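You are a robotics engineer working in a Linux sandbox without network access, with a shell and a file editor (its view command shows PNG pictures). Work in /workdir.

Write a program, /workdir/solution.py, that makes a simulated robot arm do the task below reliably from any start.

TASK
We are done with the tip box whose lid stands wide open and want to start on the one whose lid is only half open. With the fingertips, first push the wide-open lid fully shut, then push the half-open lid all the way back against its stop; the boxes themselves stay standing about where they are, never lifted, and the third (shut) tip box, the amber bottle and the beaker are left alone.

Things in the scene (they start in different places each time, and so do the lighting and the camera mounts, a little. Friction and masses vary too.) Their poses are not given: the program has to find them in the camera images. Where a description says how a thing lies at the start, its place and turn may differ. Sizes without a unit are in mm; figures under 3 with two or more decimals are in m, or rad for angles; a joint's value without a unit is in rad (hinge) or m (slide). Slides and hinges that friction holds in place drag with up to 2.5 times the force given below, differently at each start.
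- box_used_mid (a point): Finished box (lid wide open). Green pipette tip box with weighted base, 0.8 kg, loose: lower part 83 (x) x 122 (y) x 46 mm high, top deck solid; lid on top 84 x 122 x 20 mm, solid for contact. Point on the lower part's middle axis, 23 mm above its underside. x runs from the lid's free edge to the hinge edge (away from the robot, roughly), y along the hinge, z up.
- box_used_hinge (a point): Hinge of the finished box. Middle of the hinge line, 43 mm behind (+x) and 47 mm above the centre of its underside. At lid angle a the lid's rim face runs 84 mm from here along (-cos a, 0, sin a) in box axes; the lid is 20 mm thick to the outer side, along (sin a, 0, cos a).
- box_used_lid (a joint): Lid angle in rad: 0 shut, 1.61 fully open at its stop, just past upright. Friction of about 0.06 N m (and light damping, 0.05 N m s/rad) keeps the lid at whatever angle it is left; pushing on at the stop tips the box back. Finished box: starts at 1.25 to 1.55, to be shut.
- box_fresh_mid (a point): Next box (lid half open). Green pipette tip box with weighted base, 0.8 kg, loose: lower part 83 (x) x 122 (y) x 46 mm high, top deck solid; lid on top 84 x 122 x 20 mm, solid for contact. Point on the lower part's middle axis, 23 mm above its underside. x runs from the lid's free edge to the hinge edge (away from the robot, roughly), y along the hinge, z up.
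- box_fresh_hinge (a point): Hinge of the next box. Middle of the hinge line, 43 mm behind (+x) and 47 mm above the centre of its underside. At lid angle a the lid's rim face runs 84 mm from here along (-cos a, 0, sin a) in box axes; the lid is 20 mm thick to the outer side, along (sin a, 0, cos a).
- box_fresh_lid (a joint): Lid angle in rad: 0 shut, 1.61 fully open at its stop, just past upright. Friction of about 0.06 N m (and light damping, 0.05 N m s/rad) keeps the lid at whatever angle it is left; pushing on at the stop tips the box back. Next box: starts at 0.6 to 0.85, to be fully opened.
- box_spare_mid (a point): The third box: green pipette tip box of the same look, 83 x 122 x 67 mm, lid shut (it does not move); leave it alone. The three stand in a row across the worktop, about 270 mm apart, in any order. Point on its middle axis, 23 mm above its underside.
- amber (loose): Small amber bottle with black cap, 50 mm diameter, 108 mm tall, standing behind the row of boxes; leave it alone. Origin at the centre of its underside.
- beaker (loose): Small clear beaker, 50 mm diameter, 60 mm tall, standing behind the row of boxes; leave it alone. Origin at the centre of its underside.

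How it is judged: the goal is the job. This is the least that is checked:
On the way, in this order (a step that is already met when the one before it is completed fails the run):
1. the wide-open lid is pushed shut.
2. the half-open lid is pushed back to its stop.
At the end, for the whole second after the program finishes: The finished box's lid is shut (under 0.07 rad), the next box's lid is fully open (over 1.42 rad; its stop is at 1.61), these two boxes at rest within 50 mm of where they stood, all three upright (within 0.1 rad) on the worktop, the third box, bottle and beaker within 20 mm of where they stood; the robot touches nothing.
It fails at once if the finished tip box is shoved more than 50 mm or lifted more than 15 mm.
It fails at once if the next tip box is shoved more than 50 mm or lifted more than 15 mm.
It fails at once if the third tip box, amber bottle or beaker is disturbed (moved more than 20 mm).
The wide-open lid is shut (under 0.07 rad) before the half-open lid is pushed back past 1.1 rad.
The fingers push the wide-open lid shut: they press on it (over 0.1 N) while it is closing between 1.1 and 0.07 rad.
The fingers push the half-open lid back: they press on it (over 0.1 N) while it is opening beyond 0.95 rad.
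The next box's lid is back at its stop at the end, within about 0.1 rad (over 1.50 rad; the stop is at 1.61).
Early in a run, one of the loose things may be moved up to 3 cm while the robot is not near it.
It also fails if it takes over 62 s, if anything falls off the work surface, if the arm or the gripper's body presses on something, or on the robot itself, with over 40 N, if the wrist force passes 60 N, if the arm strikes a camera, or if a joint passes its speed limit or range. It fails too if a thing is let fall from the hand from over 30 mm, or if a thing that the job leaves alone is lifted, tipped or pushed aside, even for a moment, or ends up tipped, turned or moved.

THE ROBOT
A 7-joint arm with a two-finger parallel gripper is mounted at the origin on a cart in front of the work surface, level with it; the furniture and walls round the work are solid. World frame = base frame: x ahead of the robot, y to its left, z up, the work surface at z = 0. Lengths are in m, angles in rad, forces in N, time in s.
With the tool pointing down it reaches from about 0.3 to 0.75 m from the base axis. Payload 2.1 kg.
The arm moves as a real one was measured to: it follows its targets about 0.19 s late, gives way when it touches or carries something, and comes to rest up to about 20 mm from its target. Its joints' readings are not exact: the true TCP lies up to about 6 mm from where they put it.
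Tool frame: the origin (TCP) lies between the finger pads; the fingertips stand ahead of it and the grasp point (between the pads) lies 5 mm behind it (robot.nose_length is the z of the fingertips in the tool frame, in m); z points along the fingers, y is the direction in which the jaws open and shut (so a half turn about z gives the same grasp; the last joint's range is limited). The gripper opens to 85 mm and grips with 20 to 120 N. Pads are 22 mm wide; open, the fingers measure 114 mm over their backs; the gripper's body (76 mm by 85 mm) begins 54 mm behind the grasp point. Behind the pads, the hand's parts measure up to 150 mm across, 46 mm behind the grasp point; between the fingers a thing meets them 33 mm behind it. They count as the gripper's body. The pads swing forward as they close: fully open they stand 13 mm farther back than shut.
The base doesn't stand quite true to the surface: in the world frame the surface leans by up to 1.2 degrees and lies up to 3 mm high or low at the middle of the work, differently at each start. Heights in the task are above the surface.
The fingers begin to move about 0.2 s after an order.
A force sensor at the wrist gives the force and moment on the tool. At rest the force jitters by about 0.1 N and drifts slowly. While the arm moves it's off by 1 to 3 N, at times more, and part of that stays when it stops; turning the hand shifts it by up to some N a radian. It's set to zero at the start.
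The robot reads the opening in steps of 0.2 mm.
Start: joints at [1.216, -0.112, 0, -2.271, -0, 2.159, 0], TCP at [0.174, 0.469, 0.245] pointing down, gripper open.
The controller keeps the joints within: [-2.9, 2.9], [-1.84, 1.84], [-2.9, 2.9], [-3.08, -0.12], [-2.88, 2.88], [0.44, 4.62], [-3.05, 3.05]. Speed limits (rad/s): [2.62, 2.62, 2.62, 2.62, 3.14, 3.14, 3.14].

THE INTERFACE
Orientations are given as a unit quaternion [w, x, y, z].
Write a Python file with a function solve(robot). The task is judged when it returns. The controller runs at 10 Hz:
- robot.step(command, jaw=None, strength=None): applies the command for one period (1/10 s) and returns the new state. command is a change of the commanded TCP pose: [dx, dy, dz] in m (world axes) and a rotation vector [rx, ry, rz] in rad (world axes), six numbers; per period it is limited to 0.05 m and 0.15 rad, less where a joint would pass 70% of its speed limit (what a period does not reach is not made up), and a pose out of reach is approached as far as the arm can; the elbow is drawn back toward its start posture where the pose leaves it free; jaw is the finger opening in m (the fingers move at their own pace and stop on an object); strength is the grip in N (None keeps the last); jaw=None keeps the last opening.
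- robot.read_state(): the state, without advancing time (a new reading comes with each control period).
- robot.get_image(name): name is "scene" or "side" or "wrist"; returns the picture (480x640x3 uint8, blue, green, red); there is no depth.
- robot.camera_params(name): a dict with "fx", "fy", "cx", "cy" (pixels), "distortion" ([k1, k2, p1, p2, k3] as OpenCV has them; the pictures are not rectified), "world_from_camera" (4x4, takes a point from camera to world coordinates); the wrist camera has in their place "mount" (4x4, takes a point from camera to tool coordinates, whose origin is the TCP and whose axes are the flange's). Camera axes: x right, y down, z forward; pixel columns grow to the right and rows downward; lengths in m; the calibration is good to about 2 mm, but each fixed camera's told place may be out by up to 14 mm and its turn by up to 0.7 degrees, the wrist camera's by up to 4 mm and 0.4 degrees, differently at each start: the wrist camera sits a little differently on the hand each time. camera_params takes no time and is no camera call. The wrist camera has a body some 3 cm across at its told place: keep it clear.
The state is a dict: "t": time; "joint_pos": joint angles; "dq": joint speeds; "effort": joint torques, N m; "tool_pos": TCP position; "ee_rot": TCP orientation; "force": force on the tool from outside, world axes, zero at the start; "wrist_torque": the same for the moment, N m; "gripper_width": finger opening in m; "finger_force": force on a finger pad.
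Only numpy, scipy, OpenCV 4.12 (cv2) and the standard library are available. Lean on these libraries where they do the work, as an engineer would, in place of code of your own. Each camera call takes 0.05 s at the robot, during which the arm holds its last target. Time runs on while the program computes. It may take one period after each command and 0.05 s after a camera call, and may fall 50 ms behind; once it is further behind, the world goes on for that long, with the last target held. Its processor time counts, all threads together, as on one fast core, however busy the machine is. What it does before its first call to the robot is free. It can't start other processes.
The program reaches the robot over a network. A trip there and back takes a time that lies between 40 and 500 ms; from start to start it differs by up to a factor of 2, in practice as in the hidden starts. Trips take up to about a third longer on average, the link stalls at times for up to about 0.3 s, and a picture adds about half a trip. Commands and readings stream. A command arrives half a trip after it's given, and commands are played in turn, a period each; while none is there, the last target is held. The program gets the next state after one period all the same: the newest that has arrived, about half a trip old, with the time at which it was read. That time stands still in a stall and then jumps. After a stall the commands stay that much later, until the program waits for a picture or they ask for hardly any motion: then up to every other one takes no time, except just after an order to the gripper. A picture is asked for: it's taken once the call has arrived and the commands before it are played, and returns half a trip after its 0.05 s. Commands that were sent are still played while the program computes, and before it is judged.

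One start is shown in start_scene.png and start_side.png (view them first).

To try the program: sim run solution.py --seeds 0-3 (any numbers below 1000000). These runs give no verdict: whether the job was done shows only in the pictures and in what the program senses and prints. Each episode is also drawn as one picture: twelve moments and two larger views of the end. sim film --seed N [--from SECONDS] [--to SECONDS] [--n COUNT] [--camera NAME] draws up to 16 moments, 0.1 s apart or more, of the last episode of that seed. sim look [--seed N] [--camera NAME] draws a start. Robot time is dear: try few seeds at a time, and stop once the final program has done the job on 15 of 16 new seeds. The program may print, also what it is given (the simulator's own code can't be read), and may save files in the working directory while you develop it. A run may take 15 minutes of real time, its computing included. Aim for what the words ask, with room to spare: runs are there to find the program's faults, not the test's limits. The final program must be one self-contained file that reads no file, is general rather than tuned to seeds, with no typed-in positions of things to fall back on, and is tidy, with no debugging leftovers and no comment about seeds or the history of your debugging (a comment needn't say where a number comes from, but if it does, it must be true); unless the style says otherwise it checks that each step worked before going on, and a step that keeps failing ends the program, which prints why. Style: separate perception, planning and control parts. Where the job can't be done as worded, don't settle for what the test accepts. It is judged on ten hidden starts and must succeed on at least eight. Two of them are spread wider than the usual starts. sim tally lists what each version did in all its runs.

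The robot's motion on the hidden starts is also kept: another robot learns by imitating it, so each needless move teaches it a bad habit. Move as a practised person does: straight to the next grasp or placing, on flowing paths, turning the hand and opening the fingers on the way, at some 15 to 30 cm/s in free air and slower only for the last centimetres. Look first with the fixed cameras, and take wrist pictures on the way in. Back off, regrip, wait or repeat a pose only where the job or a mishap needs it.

View /workdir/start_scene.png

View /workdir/start_side.png

```bash
cd /workdir; ls -la; sim --help; sim run --help; sim look --help; sim film --help; nproc; python3 -V
```

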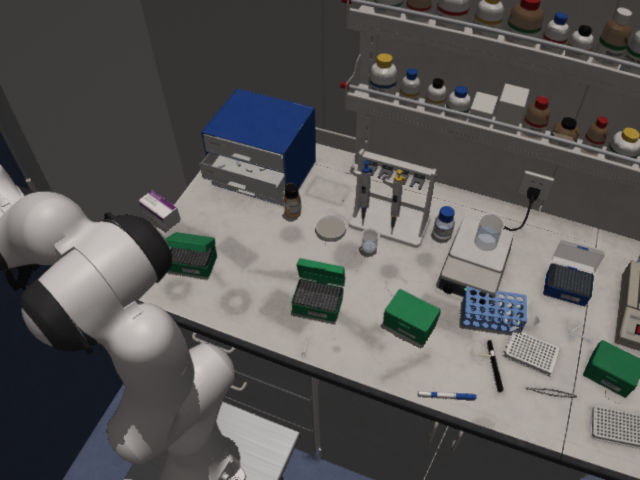

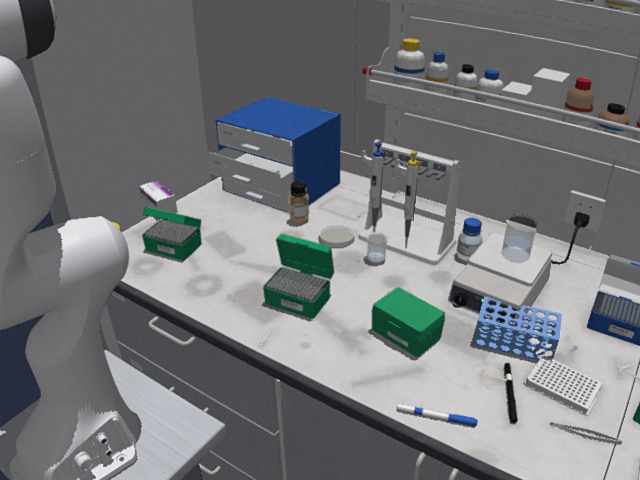

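```text
total 848
drwxr-xr-x  3 agent agent   4096 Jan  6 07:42 .
drwxr-xr-x 23 root  root    4096 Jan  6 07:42 ..
drwxr-xr-x  2 agent agent   4096 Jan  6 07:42 pics
-rw-r--r--  1 agent agent 355187 Jan  1  1970 start_scene.png
-rw-r--r--  1 agent agent 497273 Jan  1  1970 start_side.png
usage: sim [-h] {run,look,film,tally} ...

positional arguments:
  {run,look,film,tally}

options:
  -h, --help            show this help message and exit
usage: sim run [-h] [--seeds SEEDS] [--film] program

positional arguments:
  program

options:
  -h, --help     show this help message and exit
  --seeds SEEDS
  --film
usage: sim look [-h] [--seed SEED] [--camera CAMERA]

options:
  -h, --help       show this help message and exit
  --seed SEED
  --camera CAMERA
usage: sim film [-h] [--seed SEED] [--from START] [--to STOP] [--n N]
                [--camera CAMERA]

options:
  -h, --help       show this help message and exit
  --seed SEED
  --from START
  --to STOP
  --n N
  --camera CAMERA
4
Python 3.13.15
```

```bash
cd /workdir; for s in 1 2 3; do sim look --seed $s; done; sim look --seed 1 --camera wrist; ls -la pics; sim tally
```

```text
picture: /workdir/pics/look_1.png
picture: /workdir/pics/look_2.png
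picture: /workdir/pics/look_3.png
picture: /workdir/pics/look_4.png
total 1472
drwxr-xr-x 2 agent agent   4096 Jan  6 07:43 .
drwxr-xr-x 3 agent agent   4096 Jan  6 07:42 ..
-rw-r--r-- 1 agent agent 352503 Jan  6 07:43 look_1.png
-rw-r--r-- 1 agent agent 357433 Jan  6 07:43 look_2.png
-rw-r--r-- 1 agent agent 354629 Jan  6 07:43 look_3.png
-rw-r--r-- 1 agent agent 424087 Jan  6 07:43 look_4.png
no runs yet
```

```bash
cd /workdir; for s in 1 2 3 4 5 6; do sim look --seed $s --camera side; done; python3 -c "
import cv2,numpy as np
a=[cv2.imread(f'pics/look_{i}.png') for i in range(1,11)]
cv2.imwrite('m1.png',np.vstack([np.hstack(a[:2]),np.hstack(a[2:4])]))
cv2.imwrite('m2.png',np.vstack([np.hstack(a[4:7]),np.hstack(a[7:10])]))"
```

View /workdir/m1.png

View /workdir/m2.png

```text
picture: /workdir/pics/look_5.png
picture: /workdir/pics/look_6.png
picture: /workdir/pics/look_7.png
picture: /workdir/pics/look_8.png
picture: /workdir/pics/look_9.png
picture: /workdir/pics/look_10.png
```

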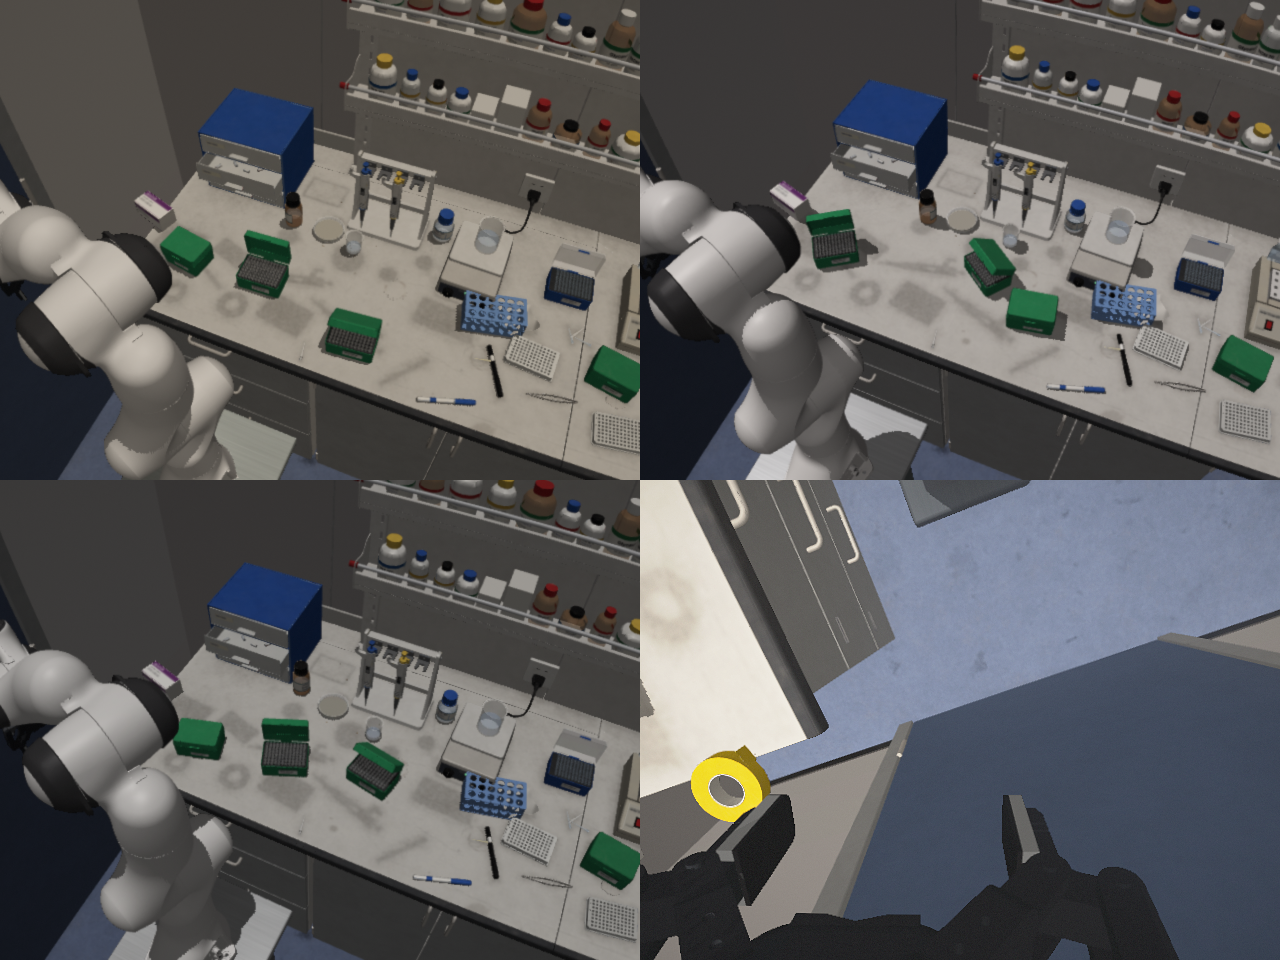

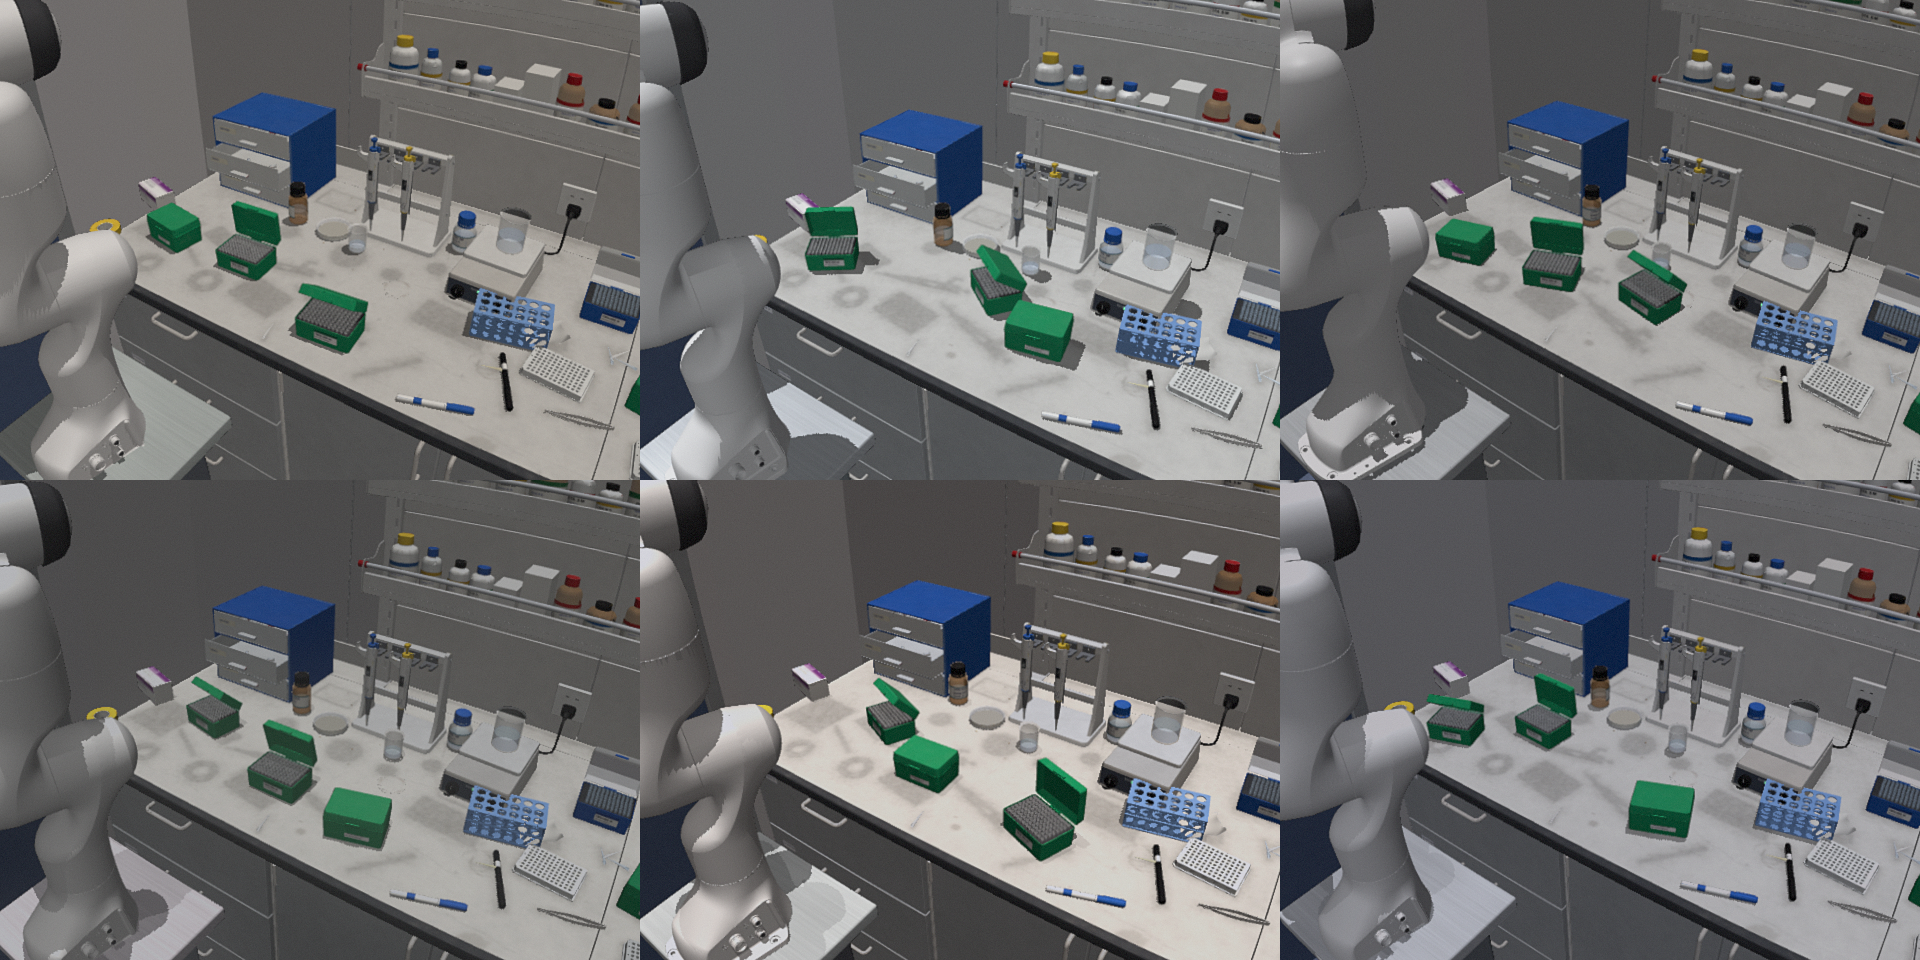

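```bash
mkdir -p /workdir/dev /workdir/data; cd /workdir; cat > dev/probe.py <<'E'
import numpy as np, pickle, time, cv2
from scipy.spatial.transform import Rotation as R
def rot(q): return R.from_quat([q[1],q[2],q[3],q[0]])
def solve(robot):
    D={'cams':{n:robot.camera_params(n) for n in('scene','side','wrist')},'img':[],'log':[]}
    print(D['cams'],robot.nose_length,[a for a in dir(robot) if a[0]!='_'])
    s=robot.read_state(); print(s)
    def pic(n):
        a=robot.read_state(); im=robot.get_image(n); b=robot.read_state(); D['img'].append((n,im,a,b)); print(n,a['t'],b['t'])
    pic('scene');pic('side')
    p=np.array(s['tool_pos']);r=rot(s['ee_rot']);r0=r
    def go(p1,r1,T,hold=8):
        nonlocal p,r
        n=int(T*10);p0=p.copy();ra=r;dv=(r1*r.inv()).as_rotvec()
        for i in range(1,n+1+hold):
            u=min(i/n,1);u=u*u*(3-2*u)
            pn=p0+(np.array(p1)-p0)*u;rn=R.from_rotvec(dv*u)*ra
            st=robot.step(np.r_[pn-p,(rn*r.inv()).as_rotvec()],jaw=0.0);p,r=pn,rn
            D['log'].append((p.copy(),r.as_quat(),st))
        print(p,st['tool_pos']-p,(rot(st['ee_rot'])*r.inv()).as_rotvec(),st['joint_pos'],st['force'])
    rd=R.from_euler('z',-1.216)*r0
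    print(rd.as_matrix())
    go([0.42,0.27,0.28],rd,2);pic('wrist');pic('scene');pic('side')
    go([0.45,0.0,0.28],rd,1.6);pic('wrist')
    go([0.45,-0.25,0.28],rd,1.6);pic('wrist')
    go([0.40,-0.25,0.22],R.from_euler('y',-0.6)*rd,1.6);pic('wrist')
    go([0.40,0.0,0.22],R.from_euler('y',-0.6)*rd,1.6);pic('wrist')
    go([0.40,0.27,0.22],R.from_euler('y',-0.6)*rd,1.6);pic('wrist')
    go([0.50,0.27,0.22],R.from_euler('y',-0.6)*rd,1.6);pic('wrist');pic('side');pic('scene')
    pickle.dump(D,open('/workdir/data/probe_%d.pkl'%(time.time()*10%1e7),'wb'))
E
sim run dev/probe.py --seeds 1; ls data
```

```text
seed 1: ran (20.02 s)
  peaks (forces smoothed over 0.04 s; joint_speed as a share of its limit): {'wrist_N': 0.89, 'joint_speed': 0.33}
  printed:
    {'scene': {'fx': 589.6034016235875, 'fy': 589.6034016235875, 'cx': 322.2753589715129, 'cy': 249.2009131560826, 'distortion': array([-0.13879238,  0.        ,  0.        ,  0.        ,  0.        ]), 'world_from_camera': array([[ 0.38159217, -0.73619889,  0.5589263 , -0.24131428],
           [-0.92425378, -0.29609447,  0.24100419, -0.40006055],
           [-0.01193203, -0.60855505, -0.79342194,  1.30286563],
           [ 0.        ,  0.        ,  0.        ,  1.        ]])}, 'side': {'fx': 578.4116377092151, 'fy': 578.4116377092151, 'cx': 322.9884902660023, 'cy': 248.94305281744045, 'distortion': array([-0.16964067,  0.        ,  0.        ,  0.        ,  0.        ]), 'world_from_camera': array([[ 0.54155046, -0.50346225,  0.6732376 , -0.28086462],
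           [-0.84050475, -0.30846915,  0.44541951, -0.65313403],
           [-0.01657888, -0.80707654, -0.59021403,  0.81620503],
           [ 0.        ,  0.        ,  0.        ,  1.        ]])}, 'wrist': {'fx': 367.99462272521316, 'fy': 367.99462272521316, 'cx': 317.6263881118643, 'cy': 238.66075357662493, 'distortion': array([-0.04427412,  0.        ,  0.        ,  0.        ,  0.        ]), 'mount': array([[-1.01839884e-03,  9.47267769e-01,  3.20441473e-01,
            -8.30424476e-02],
           [-9.99998838e-01, -6.01194128e-04, -1.40089806e-03,
            -2.30190933e-02],
           [-1.13437805e-03, -3.20442527e-01,  9.47267280e-01,
            -1.28679006e-01],
           [ 0.00000000e+00,  0.00000000e+00,  0.00000000e+00,
             1.00000000e+00]])}} 0.014 ['Unreachable', 'camera_params', 'get_image', 'nose_length', 'read_state', 'step']
    {'t': 0.0, 'joint_pos': array([ 1.21600193e+00, -1.06817350e-01,  2.01671478e-06, -2.27075656e+00,
            3.13411254e-06,  2.15893120e+00, -4.95920019e-06]), 'dq': array([-0.00068533,  0.00033968,  0.00085364,  0.000654  ,  0.00060368,
            0.00026079,  0.00049183]), 'effort': array([ -0.42431036, -27.21029892,  -0.57547621,  23.40232663,
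             0.66614066,   2.55041951,   0.088464  ]), 'tool_pos': array([0.17353326, 0.46841654, 0.24292086]), 'ee_rot': array([ 0.00142937,  0.8207875 ,  0.57122816, -0.00205595]), 'force': array([0., 0., 0.]), 'wrist_torque': array([ 0.00240787, -0.0055091 ,  0.00162992]), 'finger_force': 0.0, 'gripper_width': 0.085481}
    scene 0.0 0.1
    side 0.1 0.2083
    [[ 9.99987460e-01  7.13921276e-06 -5.00798696e-03]
     [ 7.15118544e-06 -1.00000000e+00  2.37281013e-06]
     [-5.00798695e-03 -2.40859341e-06 -9.99987460e-01]]
    [0.42 0.27 0.28] [-0.00089701  0.00060324 -0.00356651] [ 0.01138389 -0.00890846  0.00850538] [ 0.75245998 -0.15630814 -0.17574562 -2.23580478 -0.02282169  2.09120613
      0.58139979] [-0.95035696  0.40110802 -0.14548261]
    wrist 3.0083 3.125
    scene 3.125 3.2417
    side 3.2417 3.3583
    [0.45 0.   0.28] [ 0.00533654  0.00062739 -0.00183976] [-0.00814425 -0.00730112 -0.01246297] [ 0.29629665 -0.29346103 -0.27411438 -2.36107678 -0.09907893  2.07787368
      0.09390641] [-0.69349391  0.31777811  0.01063196]
    wrist 5.7583 5.875
    [ 0.45 -0.25  0.28] [-0.00190885  0.00087666 -0.00245559] [-0.01565735 -0.00289037 -0.00981013] [-0.17597282 -0.11693101 -0.31571335 -2.18437245 -0.05840296  2.07786404
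     -0.45167726] [-0.65273303  0.13102811  0.18165556]
    wrist 8.275 8.3917
    [ 0.4  -0.25  0.22] [-0.00067661 -0.00044231 -0.00572859] [ 0.00961498  0.02893483 -0.0011638 ] [-0.12650439 -0.39309181 -0.50509118 -2.77900669  0.53790745  2.85140359
     -1.12326945] [-0.3000326   0.07914977 -0.02341351]
    wrist 10.7917 10.9083
    [0.4  0.   0.22] [ 0.00055189  0.00413805 -0.00490121] [0.00676441 0.02230129 0.01871102] [-0.14793056 -0.65358552  0.36078035 -3.0575295   0.74246611  2.96263561
     -0.50904576] [-0.69001686  0.15895061  0.02441231]
    wrist 13.3 13.425
    [0.4  0.27 0.22] [-0.00165212 -0.0051412  -0.00332844] [-0.01553107  0.00634523 -0.00397246] [-0.31303411 -0.62159029  1.14811576 -2.76659598  0.42037086  2.86665182
      0.48505831] [-0.78816318  0.48387329 -0.55916748]
    wrist 15.825 15.95
    [0.5  0.27 0.22] [-0.00621868 -0.00235154 -0.0040381 ] [-0.01302839  0.01429371 -0.00284679] [-0.7287885  -0.30679555  1.29005846 -2.54551624 -0.2014106   2.93425241
      0.80704732] [-0.4313391  -0.09644664  0.09163369]
    wrist 18.35 18.4667
    side 18.4667 18.5833
    scene 18.5833 18.7
seed 1 drawn, picture: /workdir/pics/film_1_1.png
1 run
probe_2214635.pkl
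```

```bash
cd /workdir; python3 -c "
import cv2,numpy as np,pickle,glob
D=pickle.load(open(glob.glob('data/probe*')[0],'rb'))
a=[i[1] for i in D['img'] if i[0]=='wrist']+[i[1] for i in D['img'][-2:]]
cv2.imwrite('m1.png',np.vstack([np.hstack(a[:3]),np.hstack(a[3:6]),np.hstack(a[6:9])]))
for p,q,s in D['log'][:55]: print(round(s['t'],2),p.round(4),s['tool_pos'].round(4),s['force'].round(2),round(s['gripper_width'],3))
"
```

View /workdir/m1.png

View /workdir/pics/film_1_1.png

```text
0.31 [0.1753 0.467  0.2432] [0.1735 0.4684 0.2429] [ 0.    0.19 -0.11] 0.085
0.41 [0.1804 0.4629 0.244 ] [0.1735 0.4684 0.2429] [-0.06  0.04  0.05] 0.085
0.5 [0.1885 0.4564 0.2452] [0.1741 0.4682 0.2429] [-0.38  0.52  0.35] 0.08
0.61 [0.1992 0.4478 0.2468] [0.1779 0.4667 0.2428] [-0.41  0.79 -0.39] 0.065
0.71 [0.212  0.4374 0.2487] [0.1855 0.4632 0.2423] [-0.79  0.63 -1.12] 0.05
0.81 [0.2268 0.4256 0.2509] [0.1967 0.4571 0.242 ] [-0.44  0.5   0.11] 0.035
0.91 [0.243  0.4125 0.2534] [0.2106 0.4487 0.2427] [-0.42  1.42 -0.82] 0.019
1.01 [0.2603 0.3986 0.256 ] [0.2261 0.4381 0.2445] [-0.81 -0.13  0.27] 0.003
1.11 [0.2783 0.384  0.2587] [0.2426 0.4256 0.2471] [-1.11  0.8  -0.62] 0.0
1.21 [0.2968 0.3692 0.2615] [0.2601 0.4115 0.2502] [-0.1   0.47 -1.1 ] 0.0
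1.31 [0.3152 0.3544 0.2642] [0.2783 0.3965 0.2534] [-0.72  0.74  1.2 ] 0.0
1.41 [0.3332 0.3398 0.2669] [0.2968 0.3811 0.2565] [ 0.53  0.52 -0.22] 0.0
1.51 [0.3506 0.3259 0.2696] [0.3149 0.3652 0.2589] [-0.34  0.42  0.36] 0.0
1.61 [0.3668 0.3129 0.272 ] [0.332  0.3491 0.2605] [-1.06  1.95 -1.15] 0.0
1.71 [0.3815 0.301  0.2742] [0.3483 0.3336 0.2621] [-0.71 -0.28 -0.94] 0.0
1.81 [0.3944 0.2906 0.2761] [0.3634 0.3193 0.2648] [-0.65  0.99  0.53] 0.0
1.91 [0.405  0.2821 0.2777] [0.377  0.3062 0.2685] [0.32 0.37 0.82] 0.0
2.01 [0.4131 0.2756 0.279 ] [0.389  0.2948 0.2722] [-0.07 -0.28 -0.44] 0.0
2.11 [0.4182 0.2714 0.2797] [0.3995 0.2854 0.275 ] [-0.51  0.2   0.04] 0.0
2.21 [0.42 0.27 0.28] [0.4079 0.2783 0.2766] [ 0.6   0.58 -0.17] 0.0
2.31 [0.42 0.27 0.28] [0.414  0.2736 0.2771] [ 0.21 -0.01  0.45] 0.0
2.41 [0.42 0.27 0.28] [0.4175 0.2713 0.277 ] [-0.12  0.07  0.12] 0.0
2.51 [0.42 0.27 0.28] [0.4188 0.2707 0.2765] [-0.77  0.59 -0.1 ] 0.0
2.61 [0.42 0.27 0.28] [0.4191 0.2707 0.2762] [-0.65  0.54 -0.14] 0.0
2.71 [0.42 0.27 0.28] [0.419  0.2708 0.2762] [-0.68  0.21 -0.03] 0.0
2.81 [0.42 0.27 0.28] [0.419  0.2709 0.2763] [-0.68  0.47 -0.08] 0.0
2.91 [0.42 0.27 0.28] [0.419  0.2708 0.2763] [-0.85  0.26 -0.16] 0.0
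3.01 [0.42 0.27 0.28] [0.4191 0.2706 0.2764] [-0.95  0.4  -0.15] 0.0
3.46 [0.4203 0.267  0.28  ] [0.4193 0.2702 0.2766] [-0.73  0.16  0.05] 0.0
3.56 [0.4213 0.2584 0.28  ] [0.4194 0.27   0.2766] [-0.69  0.49 -0.17] 0.0
3.66 [0.4228 0.2451 0.28  ] [0.4201 0.2683 0.2765] [-1.    0.66 -0.57] 0.0
3.76 [0.4247 0.2278 0.28  ] [0.4222 0.2636 0.2763] [-0.56  1.13 -0.72] 0.0
3.86 [0.427  0.2074 0.28  ] [0.426  0.255  0.2758] [-0.79  1.09 -0.17] 0.0
3.96 [0.4295 0.1846 0.28  ] [0.4304 0.2412 0.2749] [-1.28  1.24 -1.33] 0.0
4.06 [0.4322 0.1602 0.28  ] [0.4348 0.2219 0.2743] [ 0.16  1.42 -0.11] 0.0
4.15 [0.435 0.135 0.28 ] [0.4385 0.2007 0.2743] [-0.06  0.33  0.4 ] 0.0
4.26 [0.4378 0.1098 0.28  ] [0.4422 0.173  0.275 ] [-0.09 -0.64  0.15] 0.0
4.36 [0.4405 0.0854 0.28  ] [0.445  0.1466 0.2757] [0.73 0.01 1.08] 0.0
4.46 [0.443  0.0626 0.28  ] [0.4474 0.1204 0.2763] [-0.53  0.2   0.5 ] 0.0
4.55 [0.4453 0.0422 0.28  ] [0.4493 0.0973 0.2766] [0.91 0.35 0.86] 0.0
4.66 [0.4472 0.0249 0.28  ] [0.4513 0.0717 0.2768] [ 0.36 -0.56 -0.34] 0.0
4.76 [0.4487 0.0116 0.28  ] [0.453  0.0506 0.2769] [-0.09 -0.83  0.17] 0.0
4.86 [0.4497 0.003  0.28  ] [0.4544 0.0325 0.2768] [0.02 0.08 0.16] 0.0
4.96 [0.45 0.   0.28] [0.4552 0.0185 0.2766] [-1.12 -1.17 -0.16] 0.0
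5.06 [0.45 0.   0.28] [0.4555 0.0088 0.2766] [-1.08 -0.27  0.08] 0.0
5.16 [0.45 0.   0.28] [0.4556 0.0036 0.2766] [-0.47 -0.52  0.26] 0.0
5.26 [0.45 0.   0.28] [0.4556 0.0017 0.2767] [-0.53  0.43 -0.06] 0.0
5.36 [0.45 0.   0.28] [0.4556 0.0015 0.277 ] [-0.48  0.24  0.03] 0.0
5.46 [0.45 0.   0.28] [0.4557 0.0019 0.2775] [-0.49  0.19  0.1 ] 0.0
5.56 [0.45 0.   0.28] [0.4556 0.0018 0.2778] [-0.14  0.25  0.17] 0.0
5.66 [0.45 0.   0.28] [0.4555 0.0013 0.278 ] [-0.82  0.31  0.13] 0.0
5.76 [0.45 0.   0.28] [0.4553 0.0006 0.2782] [-0.69  0.32  0.01] 0.0
5.97 [ 0.45   -0.0028  0.28  ] [ 0.455  -0.0007  0.2784] [-1.07  0.3  -0.  ] 0.0
6.08 [ 0.45   -0.0107  0.28  ] [ 0.455  -0.0011  0.2784] [-0.58  0.31  0.4 ] 0.0
6.17 [ 0.45   -0.0231  0.28  ] [ 0.4549 -0.003   0.2784] [-0.7   0.56 -0.06] 0.0
```

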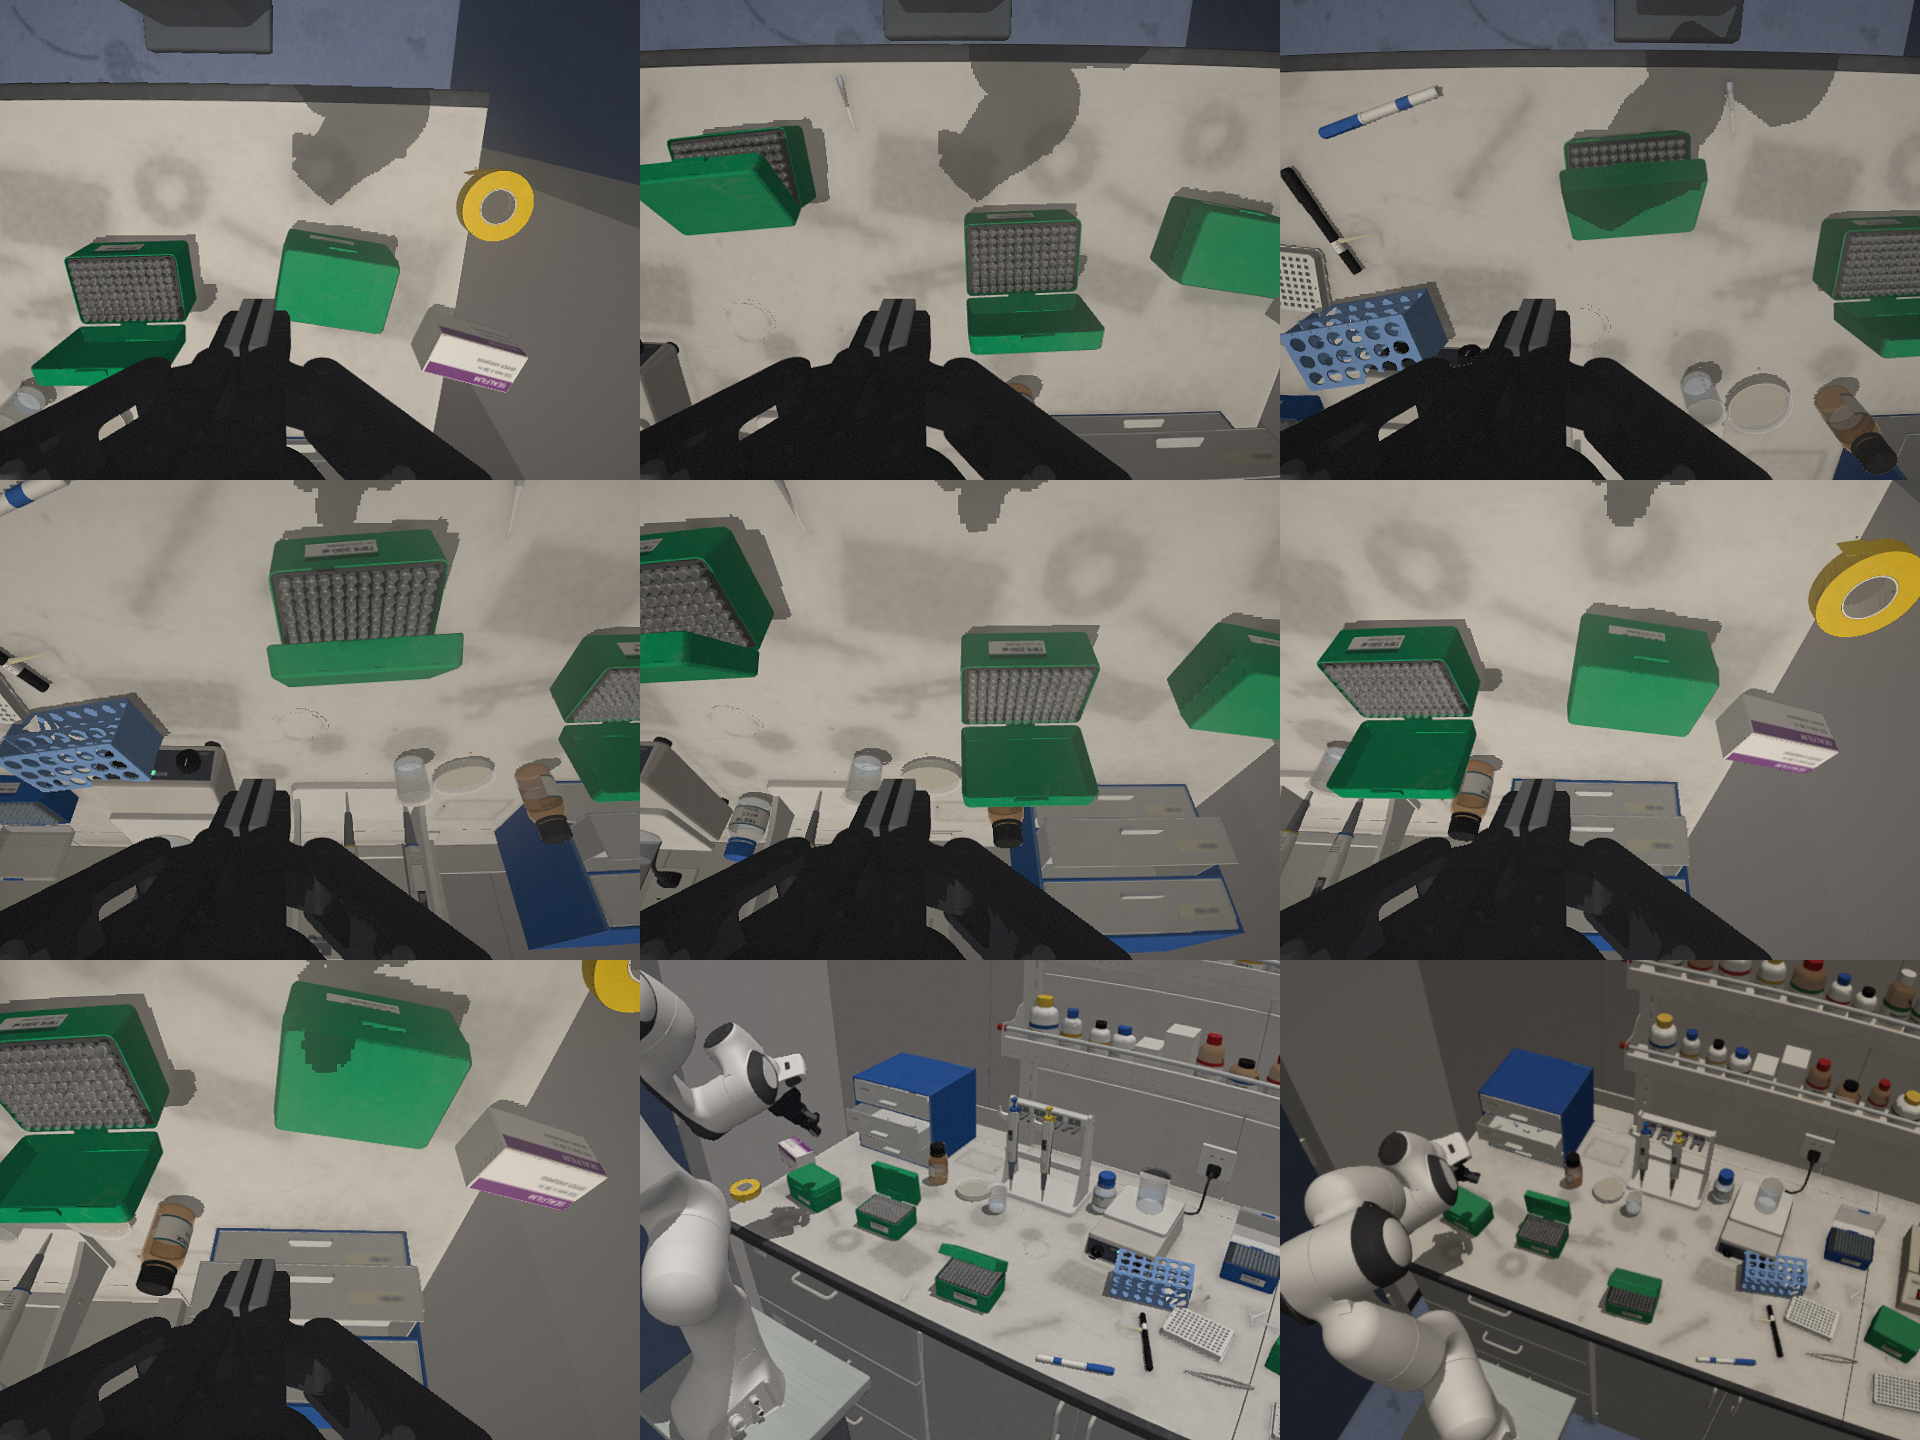

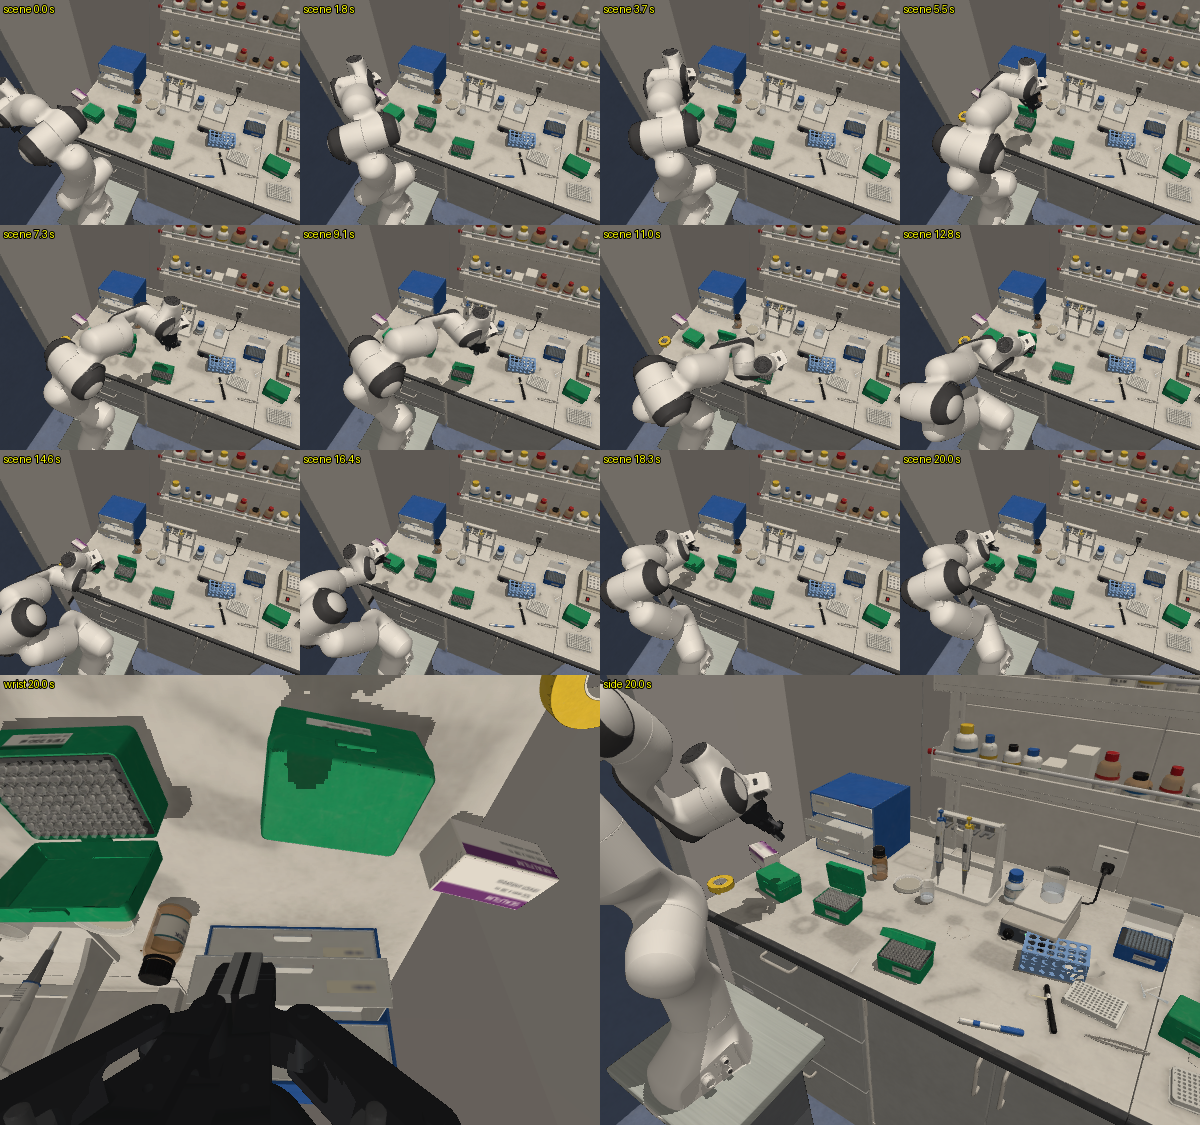

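```bash
cd /workdir; cat > dev/z.py <<'E'
import cv2,numpy as np,pickle,glob
D=pickle.load(open(glob.glob('data/probe*')[0],'rb'))
a=[i[1] for i in D['img'] if i[0]=='wrist']
def z(im,x,y,w=240,h=220,k=4): return cv2.resize(cv2.convertScaleAbs(im[y:y+h,x:x+w],alpha=1.5),None,fx=k,fy=k,interpolation=cv2.INTER_CUBIC)
cv2.imwrite('m1.png',np.vstack([np.hstack([z(a[3],245,20),z(a[4],270,130)]),np.hstack([z(a[6],250,0),z(D['img'][1][1],190,180,240,220)])]))
from scipy.spatial.transform import Rotation as R
def ray(c,uv):
    K=np.array([[c['fx'],0,c['cx']],[0,c['fy'],c['cy']],[0,0,1]]);p=cv2.undistortPoints(np.array([[uv]],float),K,c['distortion'])[0,0]
    T=c['world_from_camera'];return T[:3,3],T[:3,:3]@np.r_[p,1]
def tri(a,b):
    o,d=ray(D['cams']['scene'],a);o2,d2=ray(D['cams']['side'],b);t=np.linalg.lstsq(np.c_[d,-d2],o2-o,rcond=None)[0];return ((o+d*t[0]+o2+d2*t[1])/2).round(3)
for n,p,q in [('bottle top',(293,198),(298,185)),('beaker',(353,240),(357,229)),('cab top front R',(283,150),(292,134)),('cab top front L',(199,130),(213,113)),('drawer R',(272,190),(271,175)),('drawer L',(198,165),(206,148)),('pip',(367,166),(374,138)),('pip2',(398,176),(409,148)),('parafilm',(152,202),(155,186)),('green4',(612,365),(640,390)),('rack corner',(466,290),(478,290)),('stirrer',(444,275),(448,274))]: print(n,tri(p,q))
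E
python3 dev/z.py
```

View /workdir/m1.png

```text
bottle top [0.769 0.119 0.069]
beaker [ 0.721 -0.084  0.031]
cab top front R [0.837 0.177 0.174]
cab top front L [0.81  0.429 0.19 ]
drawer R [0.747 0.179 0.095]
drawer L [0.749 0.412 0.112]
pip [ 0.8   -0.082  0.239]
pip2 [ 0.804 -0.168  0.234]
parafilm [0.649 0.538 0.005]
green4 [ 0.603 -0.8   -0.005]
rack corner [ 0.686 -0.412  0.01 ]
stirrer [ 0.701 -0.34   0.017]
```

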